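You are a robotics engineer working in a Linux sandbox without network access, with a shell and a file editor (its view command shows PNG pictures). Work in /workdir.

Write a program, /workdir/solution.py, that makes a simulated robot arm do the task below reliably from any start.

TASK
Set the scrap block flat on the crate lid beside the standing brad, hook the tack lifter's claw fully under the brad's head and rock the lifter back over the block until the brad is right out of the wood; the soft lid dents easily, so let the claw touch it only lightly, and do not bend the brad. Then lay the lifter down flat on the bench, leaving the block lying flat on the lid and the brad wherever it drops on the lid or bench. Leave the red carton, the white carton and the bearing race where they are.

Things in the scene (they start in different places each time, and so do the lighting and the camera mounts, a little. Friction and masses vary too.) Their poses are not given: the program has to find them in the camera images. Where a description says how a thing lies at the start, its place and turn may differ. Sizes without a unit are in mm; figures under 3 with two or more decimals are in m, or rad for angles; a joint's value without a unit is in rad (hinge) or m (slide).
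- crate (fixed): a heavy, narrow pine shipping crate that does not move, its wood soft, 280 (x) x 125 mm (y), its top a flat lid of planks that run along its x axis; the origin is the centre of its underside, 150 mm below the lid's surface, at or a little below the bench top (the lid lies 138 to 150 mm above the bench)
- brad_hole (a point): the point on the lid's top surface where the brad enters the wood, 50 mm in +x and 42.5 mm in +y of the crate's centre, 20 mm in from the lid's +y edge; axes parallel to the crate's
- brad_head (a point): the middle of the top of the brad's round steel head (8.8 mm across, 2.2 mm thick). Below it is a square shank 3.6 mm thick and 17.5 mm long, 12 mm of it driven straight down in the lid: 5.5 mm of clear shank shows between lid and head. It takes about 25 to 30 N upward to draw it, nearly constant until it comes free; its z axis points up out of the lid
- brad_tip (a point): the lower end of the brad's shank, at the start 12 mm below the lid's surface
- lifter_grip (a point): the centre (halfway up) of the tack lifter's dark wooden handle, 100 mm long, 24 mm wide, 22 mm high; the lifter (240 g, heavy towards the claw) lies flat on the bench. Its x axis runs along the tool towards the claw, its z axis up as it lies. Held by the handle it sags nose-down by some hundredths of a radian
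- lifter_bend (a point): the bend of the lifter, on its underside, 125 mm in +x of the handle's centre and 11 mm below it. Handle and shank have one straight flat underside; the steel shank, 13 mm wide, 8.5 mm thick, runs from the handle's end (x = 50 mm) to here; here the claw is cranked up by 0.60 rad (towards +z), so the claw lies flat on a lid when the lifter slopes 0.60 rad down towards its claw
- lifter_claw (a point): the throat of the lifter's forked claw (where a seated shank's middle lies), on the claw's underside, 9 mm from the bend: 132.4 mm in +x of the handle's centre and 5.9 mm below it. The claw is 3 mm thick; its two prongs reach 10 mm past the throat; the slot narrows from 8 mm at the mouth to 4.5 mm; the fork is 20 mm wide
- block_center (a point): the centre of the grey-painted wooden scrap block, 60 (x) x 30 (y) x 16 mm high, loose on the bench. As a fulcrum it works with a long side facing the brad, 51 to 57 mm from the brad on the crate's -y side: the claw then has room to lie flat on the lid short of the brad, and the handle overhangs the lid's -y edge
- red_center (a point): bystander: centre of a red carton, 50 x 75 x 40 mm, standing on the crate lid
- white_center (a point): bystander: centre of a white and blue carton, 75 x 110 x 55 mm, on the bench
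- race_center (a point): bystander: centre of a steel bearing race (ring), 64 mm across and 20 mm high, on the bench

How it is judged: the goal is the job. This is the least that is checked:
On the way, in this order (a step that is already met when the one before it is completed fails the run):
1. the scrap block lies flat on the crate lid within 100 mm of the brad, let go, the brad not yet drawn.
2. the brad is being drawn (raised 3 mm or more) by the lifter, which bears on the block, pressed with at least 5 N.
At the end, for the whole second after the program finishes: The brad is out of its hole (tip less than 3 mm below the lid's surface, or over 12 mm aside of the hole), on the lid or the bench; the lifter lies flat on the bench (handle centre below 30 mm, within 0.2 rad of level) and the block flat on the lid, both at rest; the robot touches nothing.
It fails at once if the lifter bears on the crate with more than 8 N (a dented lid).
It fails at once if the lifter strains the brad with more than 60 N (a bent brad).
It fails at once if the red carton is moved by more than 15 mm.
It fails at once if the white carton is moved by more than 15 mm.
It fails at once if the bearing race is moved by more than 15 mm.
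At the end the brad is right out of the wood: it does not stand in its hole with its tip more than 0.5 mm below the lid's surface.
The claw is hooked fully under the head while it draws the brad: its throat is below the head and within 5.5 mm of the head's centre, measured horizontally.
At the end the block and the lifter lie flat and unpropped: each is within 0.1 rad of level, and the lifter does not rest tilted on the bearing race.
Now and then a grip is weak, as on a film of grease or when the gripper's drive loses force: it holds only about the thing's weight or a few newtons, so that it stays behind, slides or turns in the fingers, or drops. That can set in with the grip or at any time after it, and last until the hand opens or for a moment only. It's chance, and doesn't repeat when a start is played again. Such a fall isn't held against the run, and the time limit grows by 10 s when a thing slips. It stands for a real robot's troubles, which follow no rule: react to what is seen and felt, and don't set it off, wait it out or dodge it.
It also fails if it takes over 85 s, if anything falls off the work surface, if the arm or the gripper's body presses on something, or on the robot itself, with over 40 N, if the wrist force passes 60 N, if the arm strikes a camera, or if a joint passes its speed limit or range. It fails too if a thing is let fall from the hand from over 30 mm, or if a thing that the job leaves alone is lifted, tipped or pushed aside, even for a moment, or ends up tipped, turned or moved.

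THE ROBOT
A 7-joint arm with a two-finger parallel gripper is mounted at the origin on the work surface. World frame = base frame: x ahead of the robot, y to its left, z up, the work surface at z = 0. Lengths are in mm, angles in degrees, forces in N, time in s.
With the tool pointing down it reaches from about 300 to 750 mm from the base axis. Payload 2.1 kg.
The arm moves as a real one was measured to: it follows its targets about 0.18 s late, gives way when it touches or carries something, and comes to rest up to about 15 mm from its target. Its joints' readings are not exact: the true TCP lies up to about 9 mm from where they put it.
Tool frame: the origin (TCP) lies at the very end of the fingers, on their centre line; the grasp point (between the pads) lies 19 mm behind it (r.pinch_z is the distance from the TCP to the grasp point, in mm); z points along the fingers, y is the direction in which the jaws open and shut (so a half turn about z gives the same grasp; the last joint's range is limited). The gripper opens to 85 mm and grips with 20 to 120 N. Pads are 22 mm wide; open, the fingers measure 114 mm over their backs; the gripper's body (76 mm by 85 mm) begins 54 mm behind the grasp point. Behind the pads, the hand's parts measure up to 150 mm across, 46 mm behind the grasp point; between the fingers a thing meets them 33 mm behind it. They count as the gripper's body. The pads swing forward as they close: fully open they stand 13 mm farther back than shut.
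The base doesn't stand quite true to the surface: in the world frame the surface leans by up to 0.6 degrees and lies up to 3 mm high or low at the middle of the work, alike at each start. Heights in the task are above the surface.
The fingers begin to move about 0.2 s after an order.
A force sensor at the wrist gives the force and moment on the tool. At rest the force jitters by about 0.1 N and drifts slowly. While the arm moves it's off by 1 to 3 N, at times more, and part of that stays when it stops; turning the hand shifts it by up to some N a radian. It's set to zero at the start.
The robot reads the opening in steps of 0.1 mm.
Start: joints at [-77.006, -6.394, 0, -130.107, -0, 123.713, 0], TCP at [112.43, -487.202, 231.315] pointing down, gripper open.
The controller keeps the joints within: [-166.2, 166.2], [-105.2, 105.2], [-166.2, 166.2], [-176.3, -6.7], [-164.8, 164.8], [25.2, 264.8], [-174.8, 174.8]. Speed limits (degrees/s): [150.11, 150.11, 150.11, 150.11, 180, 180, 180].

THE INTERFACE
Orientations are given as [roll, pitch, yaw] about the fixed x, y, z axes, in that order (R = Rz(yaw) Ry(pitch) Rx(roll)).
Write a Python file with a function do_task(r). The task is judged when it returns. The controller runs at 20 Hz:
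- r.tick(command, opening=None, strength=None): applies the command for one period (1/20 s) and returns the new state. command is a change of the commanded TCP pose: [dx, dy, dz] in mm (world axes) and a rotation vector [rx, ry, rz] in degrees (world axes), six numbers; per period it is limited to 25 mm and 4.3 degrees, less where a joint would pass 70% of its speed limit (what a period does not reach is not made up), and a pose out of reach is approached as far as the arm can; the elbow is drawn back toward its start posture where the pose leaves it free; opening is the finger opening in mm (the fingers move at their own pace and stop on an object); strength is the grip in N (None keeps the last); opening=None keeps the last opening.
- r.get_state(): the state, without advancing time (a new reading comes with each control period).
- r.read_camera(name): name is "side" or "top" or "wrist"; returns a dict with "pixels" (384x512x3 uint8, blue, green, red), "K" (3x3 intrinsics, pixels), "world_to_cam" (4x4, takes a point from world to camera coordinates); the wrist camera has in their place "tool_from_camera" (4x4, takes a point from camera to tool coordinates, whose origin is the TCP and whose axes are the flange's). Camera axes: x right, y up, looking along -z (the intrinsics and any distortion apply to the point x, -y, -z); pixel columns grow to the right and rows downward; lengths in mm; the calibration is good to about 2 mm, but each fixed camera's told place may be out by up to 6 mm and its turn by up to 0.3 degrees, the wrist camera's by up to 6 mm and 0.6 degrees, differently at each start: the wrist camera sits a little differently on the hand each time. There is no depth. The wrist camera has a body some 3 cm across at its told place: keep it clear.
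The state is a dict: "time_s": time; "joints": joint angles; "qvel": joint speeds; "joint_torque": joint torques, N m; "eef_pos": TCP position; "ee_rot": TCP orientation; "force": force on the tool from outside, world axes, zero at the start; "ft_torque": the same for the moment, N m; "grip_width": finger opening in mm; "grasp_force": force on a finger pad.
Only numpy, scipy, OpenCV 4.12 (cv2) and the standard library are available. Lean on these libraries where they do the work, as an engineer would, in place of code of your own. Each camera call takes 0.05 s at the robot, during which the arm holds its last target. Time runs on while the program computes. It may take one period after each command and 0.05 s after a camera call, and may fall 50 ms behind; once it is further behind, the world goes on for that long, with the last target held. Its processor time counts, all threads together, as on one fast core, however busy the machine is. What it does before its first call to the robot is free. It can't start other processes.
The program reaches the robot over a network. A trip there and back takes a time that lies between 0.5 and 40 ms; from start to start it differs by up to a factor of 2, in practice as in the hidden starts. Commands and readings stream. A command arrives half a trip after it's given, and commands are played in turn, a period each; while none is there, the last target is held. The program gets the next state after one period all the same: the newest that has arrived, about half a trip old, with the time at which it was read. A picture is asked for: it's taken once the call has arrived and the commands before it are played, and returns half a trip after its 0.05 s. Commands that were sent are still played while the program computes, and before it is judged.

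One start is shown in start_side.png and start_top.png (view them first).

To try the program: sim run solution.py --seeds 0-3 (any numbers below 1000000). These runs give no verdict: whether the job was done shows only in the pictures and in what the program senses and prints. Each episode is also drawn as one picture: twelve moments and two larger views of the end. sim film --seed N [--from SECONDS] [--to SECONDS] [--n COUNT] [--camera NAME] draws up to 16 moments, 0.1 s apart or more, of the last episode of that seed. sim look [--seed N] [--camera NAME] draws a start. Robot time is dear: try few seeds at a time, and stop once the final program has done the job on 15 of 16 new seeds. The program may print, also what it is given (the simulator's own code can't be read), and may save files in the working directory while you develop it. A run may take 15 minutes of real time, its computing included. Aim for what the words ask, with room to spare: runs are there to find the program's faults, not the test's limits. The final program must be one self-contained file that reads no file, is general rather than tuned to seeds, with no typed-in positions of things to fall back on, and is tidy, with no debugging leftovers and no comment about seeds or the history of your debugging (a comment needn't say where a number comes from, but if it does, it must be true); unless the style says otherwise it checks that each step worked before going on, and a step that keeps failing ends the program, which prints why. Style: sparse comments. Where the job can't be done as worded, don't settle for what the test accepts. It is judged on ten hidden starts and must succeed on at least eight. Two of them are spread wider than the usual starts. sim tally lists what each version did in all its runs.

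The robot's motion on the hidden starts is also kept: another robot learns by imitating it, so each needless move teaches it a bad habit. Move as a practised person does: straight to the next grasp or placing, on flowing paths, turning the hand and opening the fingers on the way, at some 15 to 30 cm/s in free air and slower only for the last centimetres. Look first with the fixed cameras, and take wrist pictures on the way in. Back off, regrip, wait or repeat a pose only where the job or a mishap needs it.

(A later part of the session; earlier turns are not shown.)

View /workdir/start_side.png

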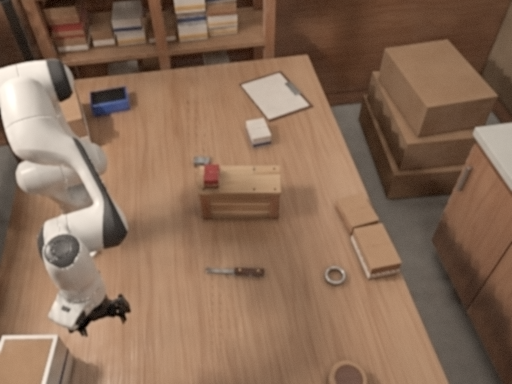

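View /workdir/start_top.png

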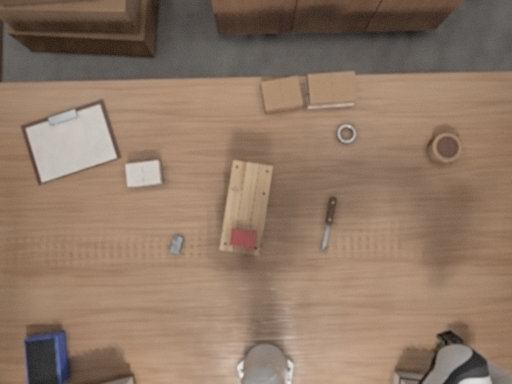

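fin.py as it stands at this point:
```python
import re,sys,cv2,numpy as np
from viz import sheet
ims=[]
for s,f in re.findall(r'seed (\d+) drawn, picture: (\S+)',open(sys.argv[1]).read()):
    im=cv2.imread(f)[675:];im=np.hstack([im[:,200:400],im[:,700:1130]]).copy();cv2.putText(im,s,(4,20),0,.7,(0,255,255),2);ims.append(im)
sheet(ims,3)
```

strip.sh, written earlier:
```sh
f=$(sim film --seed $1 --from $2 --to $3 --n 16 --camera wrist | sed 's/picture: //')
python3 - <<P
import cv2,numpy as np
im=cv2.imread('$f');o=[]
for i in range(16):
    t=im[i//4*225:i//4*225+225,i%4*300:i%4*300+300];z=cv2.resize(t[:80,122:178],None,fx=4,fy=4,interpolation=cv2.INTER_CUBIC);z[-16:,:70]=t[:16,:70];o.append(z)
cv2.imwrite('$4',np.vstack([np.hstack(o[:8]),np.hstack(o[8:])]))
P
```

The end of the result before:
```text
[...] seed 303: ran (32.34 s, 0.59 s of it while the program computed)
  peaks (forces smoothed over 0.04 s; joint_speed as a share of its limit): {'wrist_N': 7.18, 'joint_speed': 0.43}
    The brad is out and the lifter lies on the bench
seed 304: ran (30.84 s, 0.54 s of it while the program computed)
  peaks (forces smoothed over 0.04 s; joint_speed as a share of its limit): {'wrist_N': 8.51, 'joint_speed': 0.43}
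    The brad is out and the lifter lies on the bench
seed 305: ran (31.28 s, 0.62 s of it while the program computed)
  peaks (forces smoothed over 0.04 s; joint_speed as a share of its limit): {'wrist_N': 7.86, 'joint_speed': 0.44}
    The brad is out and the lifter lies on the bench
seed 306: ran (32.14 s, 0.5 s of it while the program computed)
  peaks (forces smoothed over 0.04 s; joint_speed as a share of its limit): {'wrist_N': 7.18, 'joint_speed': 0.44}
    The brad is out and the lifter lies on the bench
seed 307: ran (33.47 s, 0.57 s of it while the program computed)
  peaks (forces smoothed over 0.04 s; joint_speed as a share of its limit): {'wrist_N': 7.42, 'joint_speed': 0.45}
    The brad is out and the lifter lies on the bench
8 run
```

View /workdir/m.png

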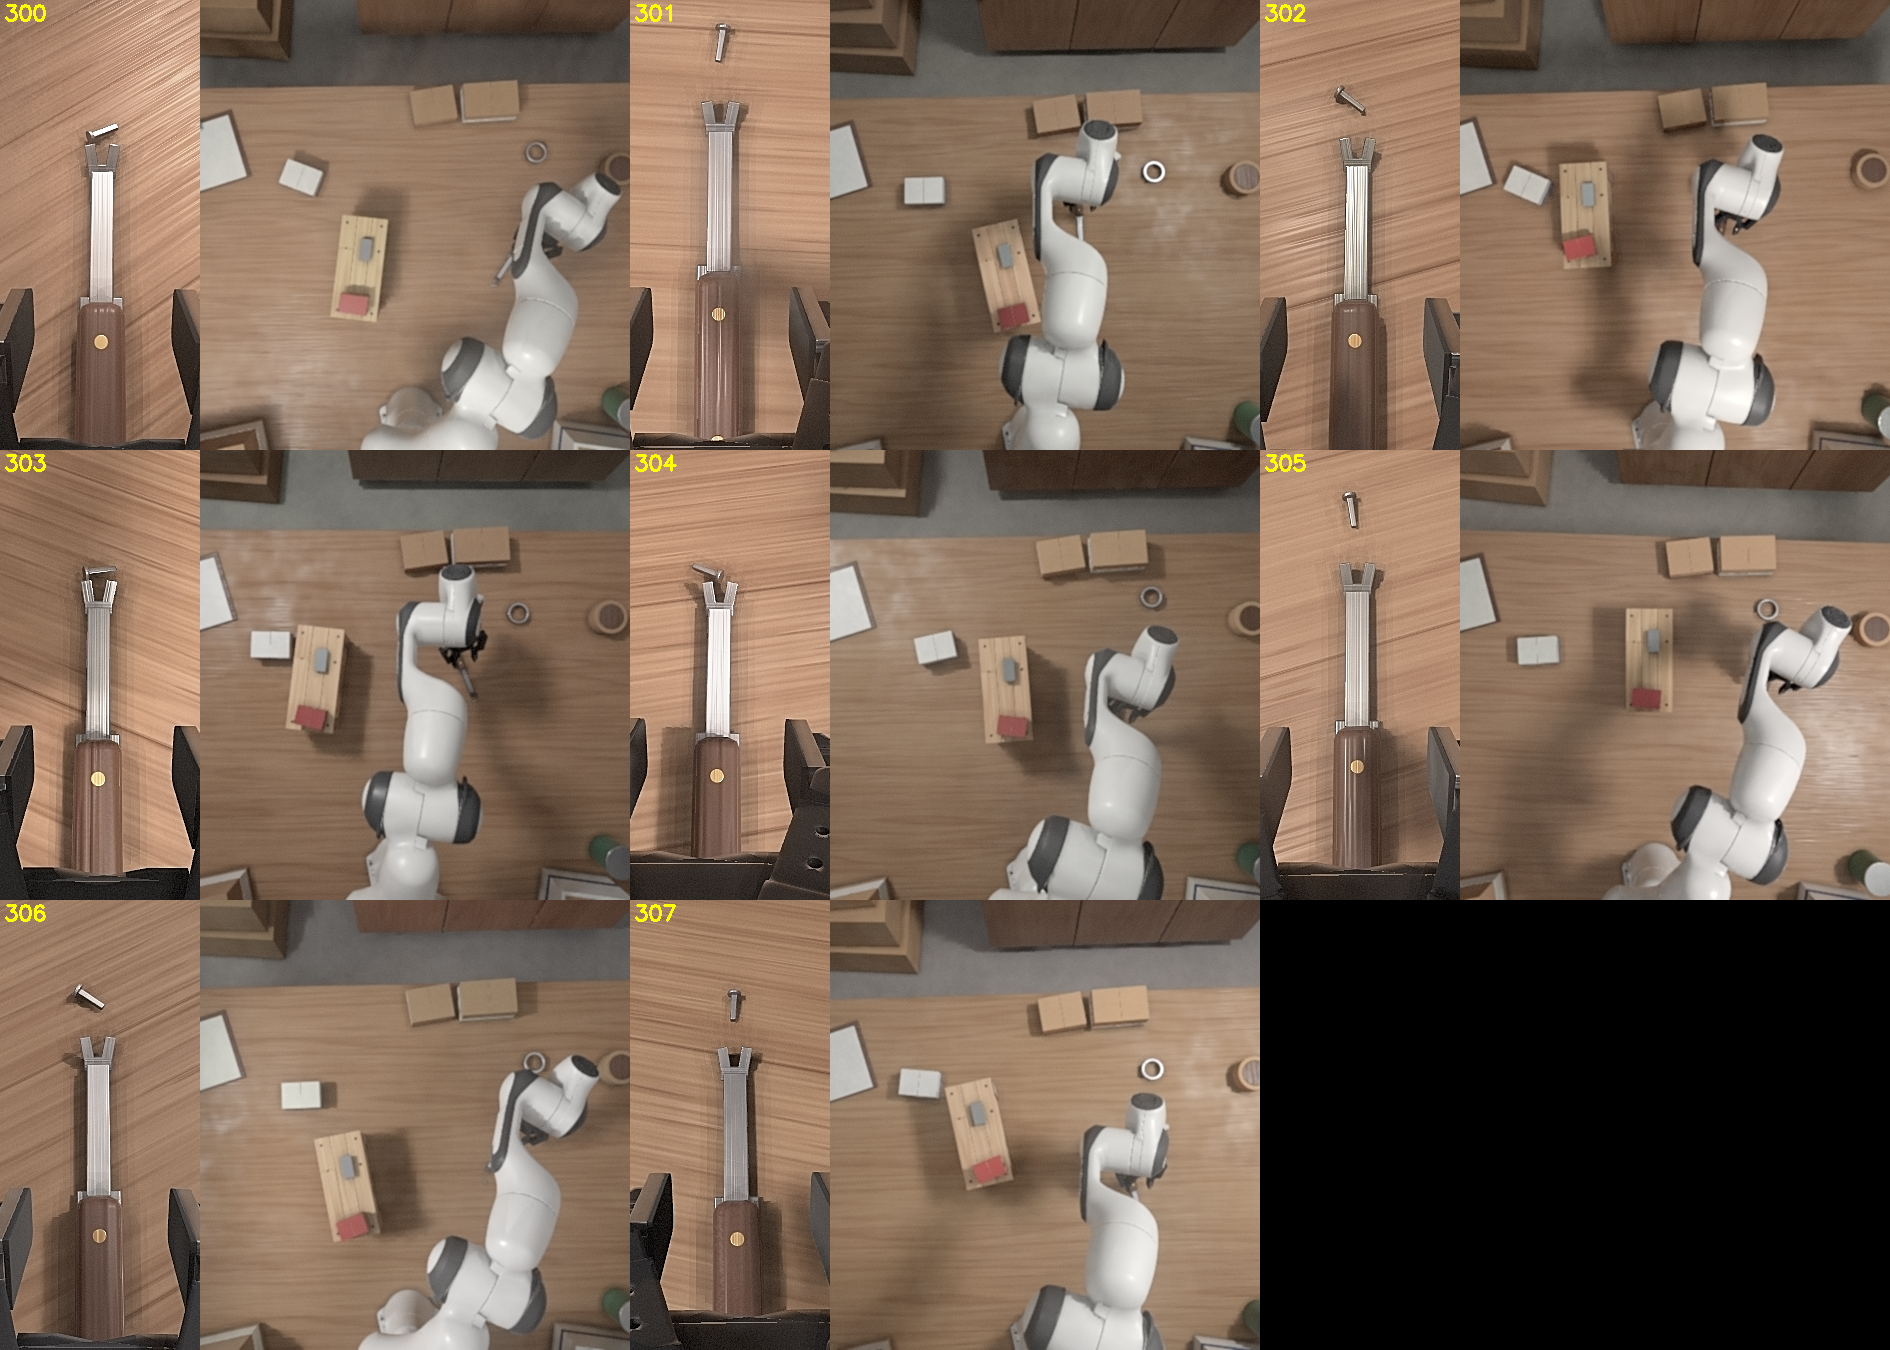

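```bash
cd /workdir && sim run solution.py --seeds 308-315 | tee f2.txt | grep -v "drawn\|printed"; python3 fin.py f2.txt; sim tally | tail -5
```

View /workdir/m.png

```text
seed 308: ran (32.56 s, 0.46 s of it while the program computed)
  peaks (forces smoothed over 0.04 s; joint_speed as a share of its limit): {'wrist_N': 7.48, 'joint_speed': 0.44}
    The brad is out and the lifter lies on the bench
seed 309: ran (40.56 s, 0.56 s of it while the program computed)
  peaks (forces smoothed over 0.04 s; joint_speed as a share of its limit): {'wrist_N': 7.57, 'joint_speed': 0.42}
    Mishap: the block is off its place
    Mishap: the block is off its place
    The brad is out and the lifter lies on the bench
seed 310: ran (35.05 s, 0.6 s of it while the program computed)
  peaks (forces smoothed over 0.04 s; joint_speed as a share of its limit): {'wrist_N': 9.32, 'joint_speed': 0.44}
    Mishap: the grip on the lifter gave way
    The brad is out and the lifter lies on the bench
seed 311: ran (34.3 s, 0.71 s of it while the program computed)
  peaks (forces smoothed over 0.04 s; joint_speed as a share of its limit): {'wrist_N': 17.93, 'joint_speed': 0.45}
    The brad is caught in the fork
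    Mishap: the hand ran into something
    The brad is out and the lifter lies on the bench
seed 312: ran (63.79 s, 1.05 s of it while the program computed)
  peaks (forces smoothed over 0.04 s; joint_speed as a share of its limit): {'wrist_N': 7.99, 'joint_speed': 0.44}
    Mishap: the lifter shifted in the fingers
    Mishap: the grip on the lifter gave way
    Mishap: the block has shifted
    Mishap: the block is not in the fingers
    Mishap: the block is not in the fingers
    Mishap: the block is not in the fingers
    Mishap: the block is not in the fingers
    Stopped: the block is not in the fingers, after 4 tries
seed 313: ran (32.67 s, 0.78 s of it while the program computed)
  peaks (forces smoothed over 0.04 s; joint_speed as a share of its limit): {'wrist_N': 8.23, 'joint_speed': 0.45}
    The brad is out and the lifter lies on the bench
seed 314: ran (37.03 s, 0.48 s of it while the program computed)
  peaks (forces smoothed over 0.04 s; joint_speed as a share of its limit): {'wrist_N': 12.42, 'joint_speed': 0.48}
    The brad is caught in the fork
    The brad is out and the lifter lies on the bench
seed 315: ran (60.99 s, 0.92 s of it while the program computed)
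  peaks (forces smoothed over 0.04 s; joint_speed as a share of its limit): {'wrist_N': 31.01, 'joint_speed': 0.5}
    Mishap: the lifter gave way in the fingers
    The claw did not take the brad
    The brad is caught in the fork
    The brad is out and the lifter lies on the bench
8 run
version 20, solution.py: 8 runs, on seeds 200-207; peak wrist force 8 N, highest fall 4 mm, largest shift of a thing to be left alone 0 mm
version 21, x.py: 4 runs, on seeds 5,102,204-205; peak wrist force 11 N, highest fall 2 mm, largest shift of a thing to be left alone 0 mm
version 22, x.py: 4 runs, on seeds 3,111,204-205; peak wrist force 13 N, highest fall 3 mm, largest shift of a thing to be left alone 0 mm
version 23, x.py: 1 runs, on seeds 205; peak wrist force 9 N, highest fall 2 mm, largest shift of a thing to be left alone 0 mm
version 24, solution.py as it stands: 16 runs, on seeds 300-315; peak wrist force 31 N, highest fall 28 mm, largest shift of a thing to be left alone 0 mm
```

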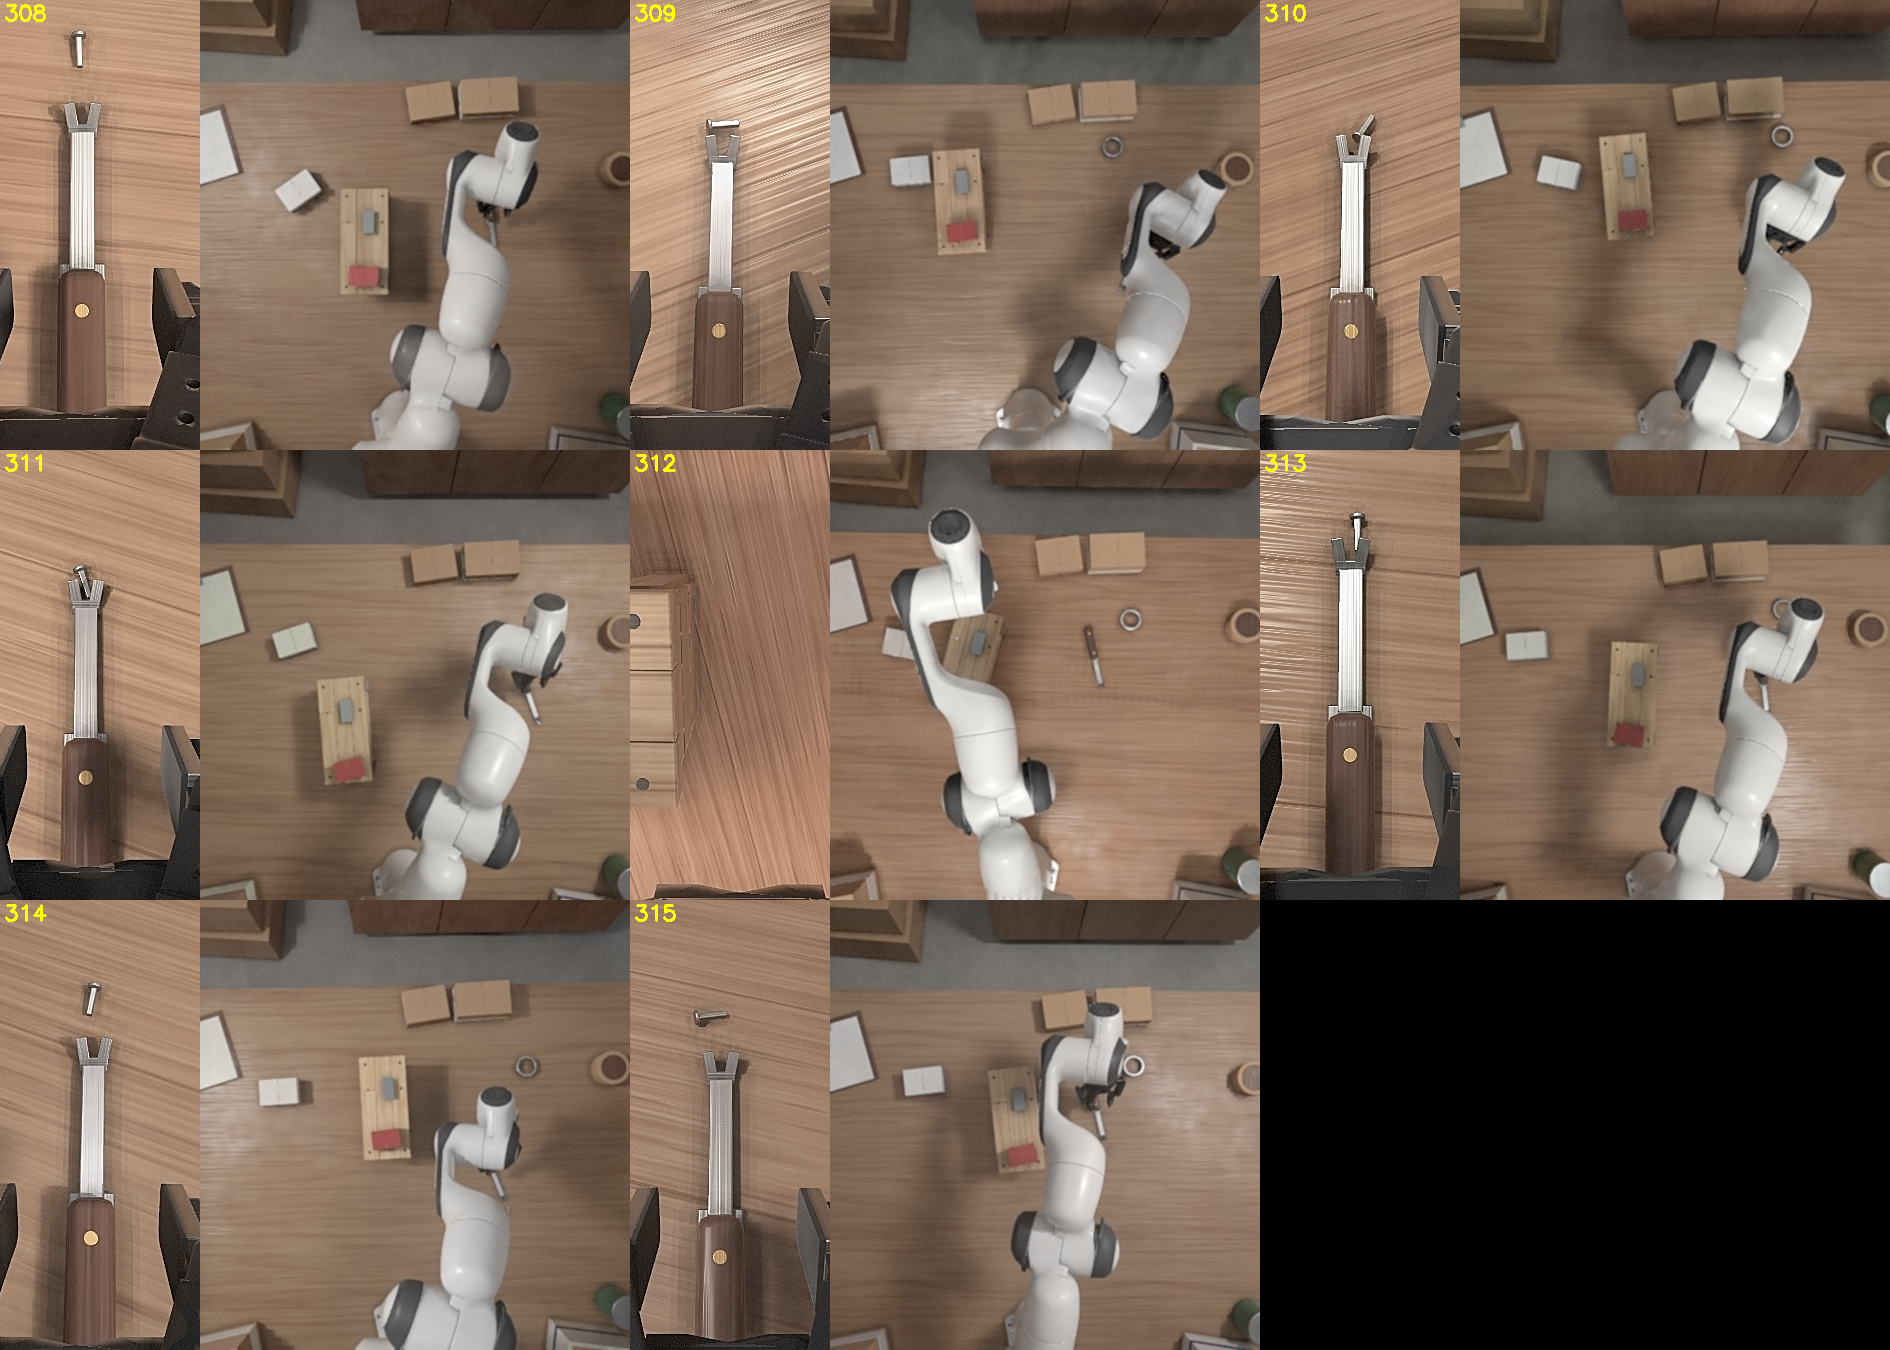

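```bash
cd /workdir && g(){ cp $(sim film --seed $1 --from $2 --to $3 --n 16 --camera $4 | sed 's/picture: //') $5; }; g 312 14 44 wrist a.png; g 312 40 60 wrist b.png; g 315 20 50 wrist c.png; g 309 8 22 wrist d.png
```

View /workdir/a.png

View /workdir/b.png

View /workdir/c.png

View /workdir/d.png

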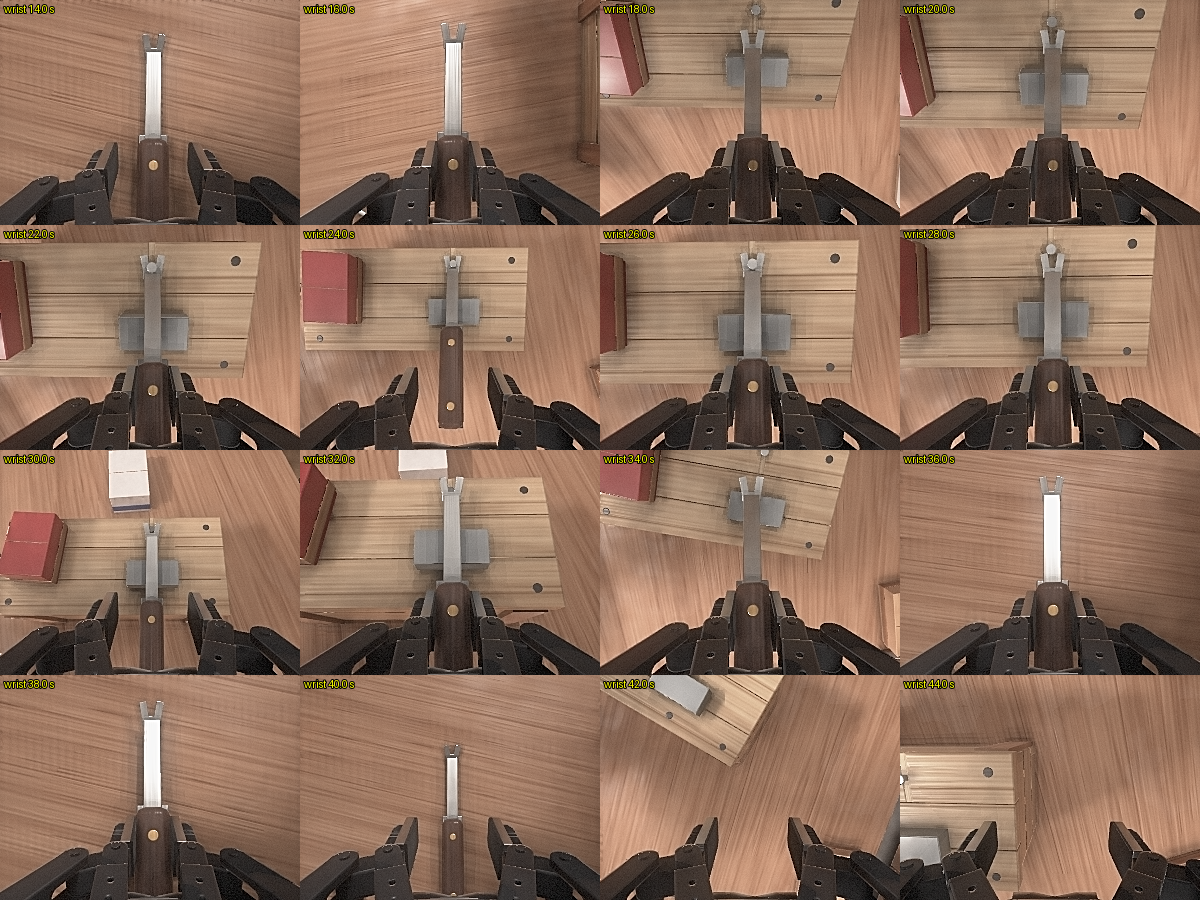

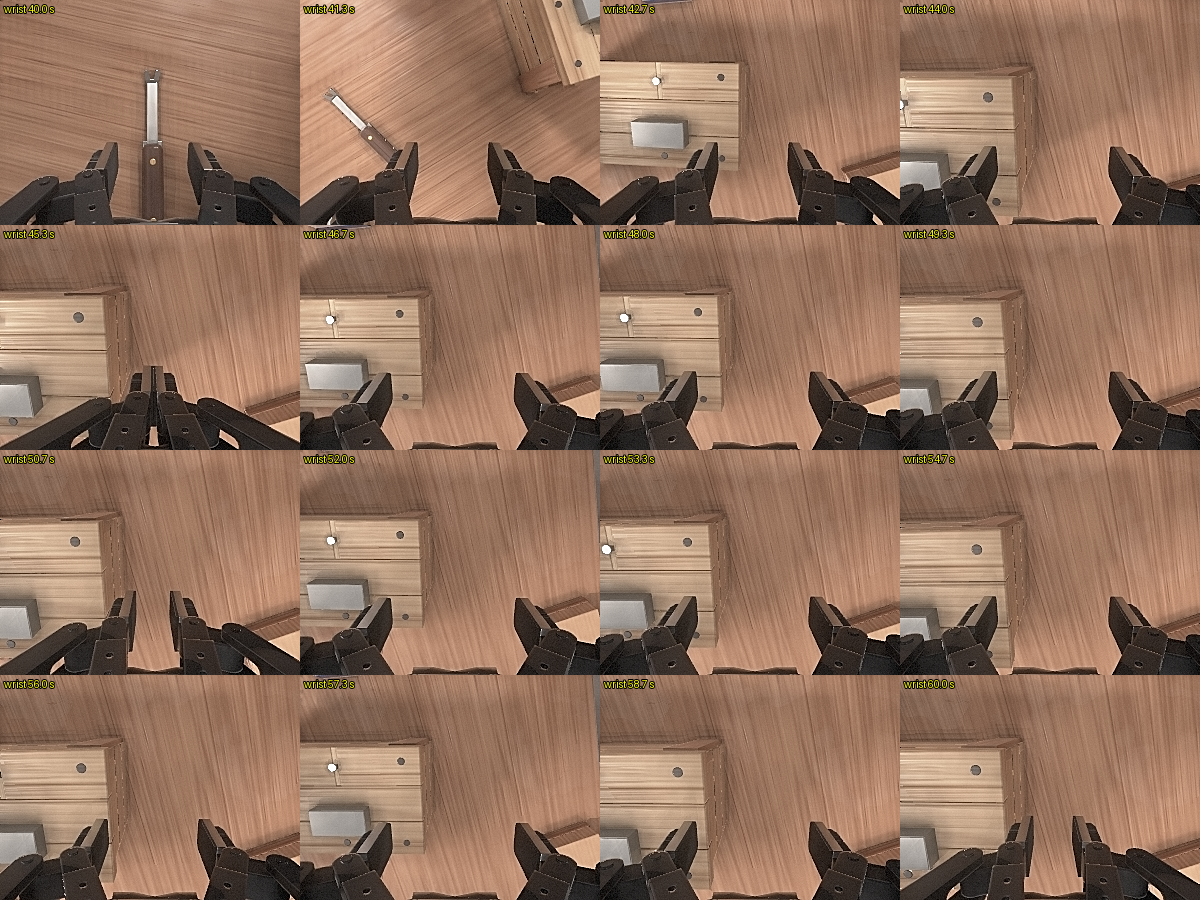

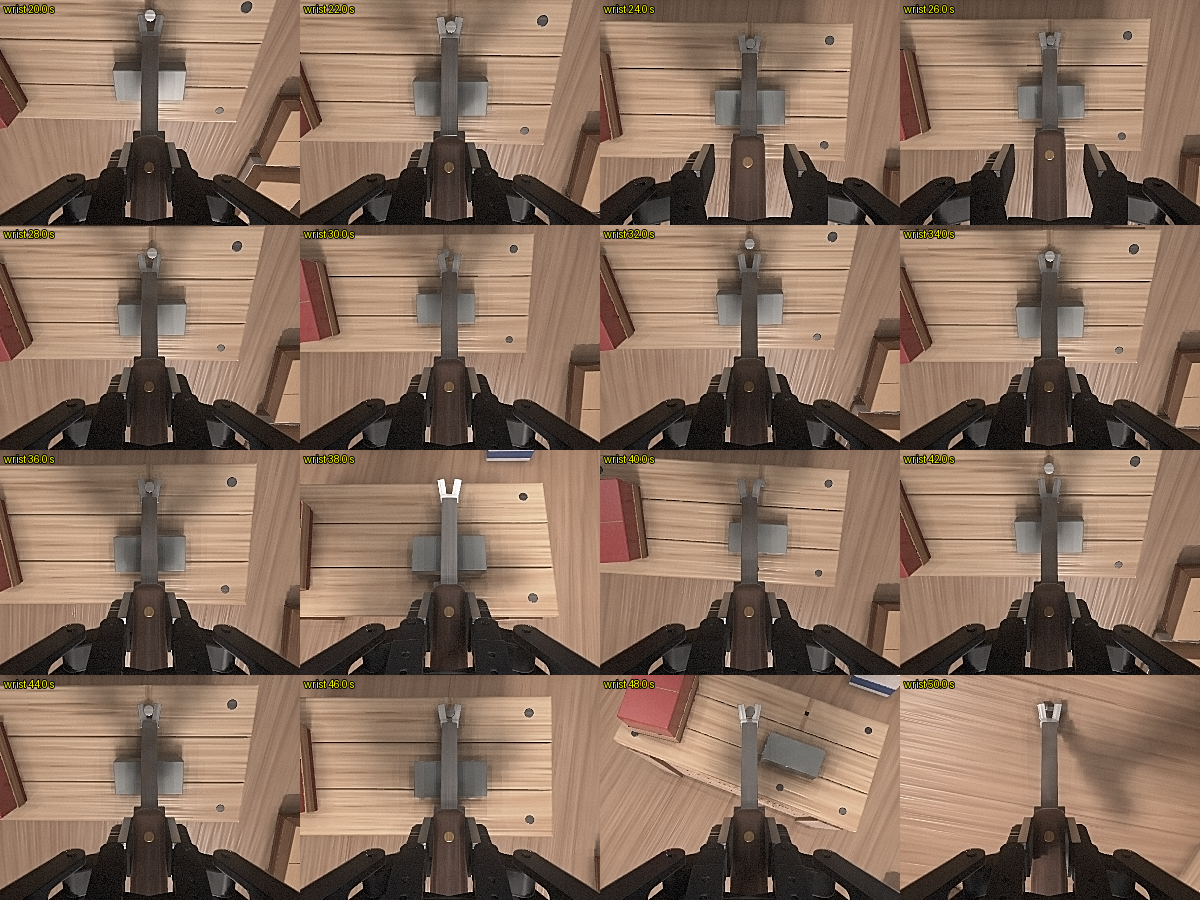

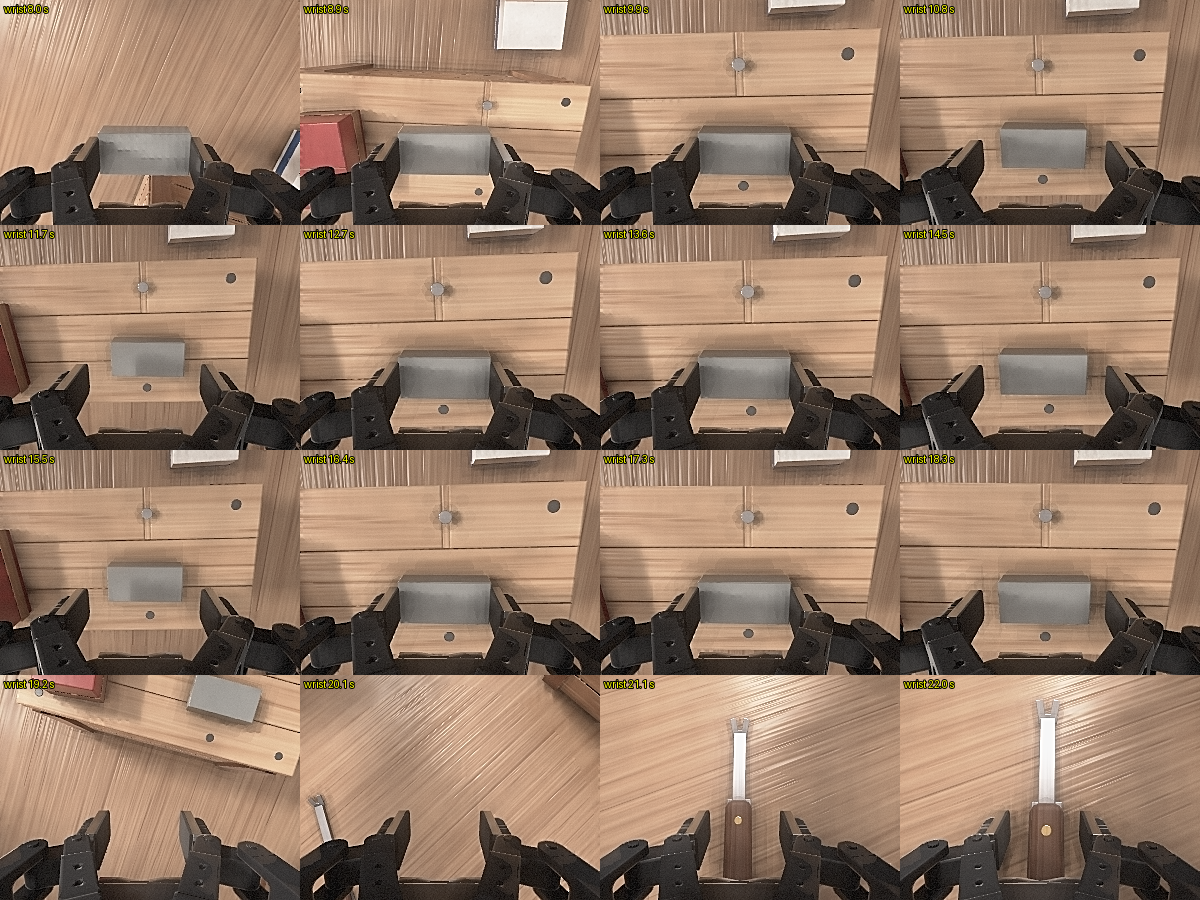

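```bash
cd /workdir && bash strip.sh 315 21.5 24 s1.png; bash strip.sh 315 35 38 s2.png; bash strip.sh 315 44.5 47.5 s3.png; python3 -c "
import cv2,numpy as np
cv2.imwrite('s1.png',np.vstack([cv2.imread(f's{i}.png')[r:r+220] for i in (1,2,3) for r in (0,320)]))"
g(){ cp $(sim film --seed $1 --from $2 --to $3 --n 16 --camera $4 | sed 's/picture: //') $5; }; g 312 31 35 wrist a.png; g 315 49 60 wrist b.png;  g 312 20 30 wrist c.png
```

View /workdir/s1.png

View /workdir/a.png

View /workdir/b.png

View /workdir/c.png

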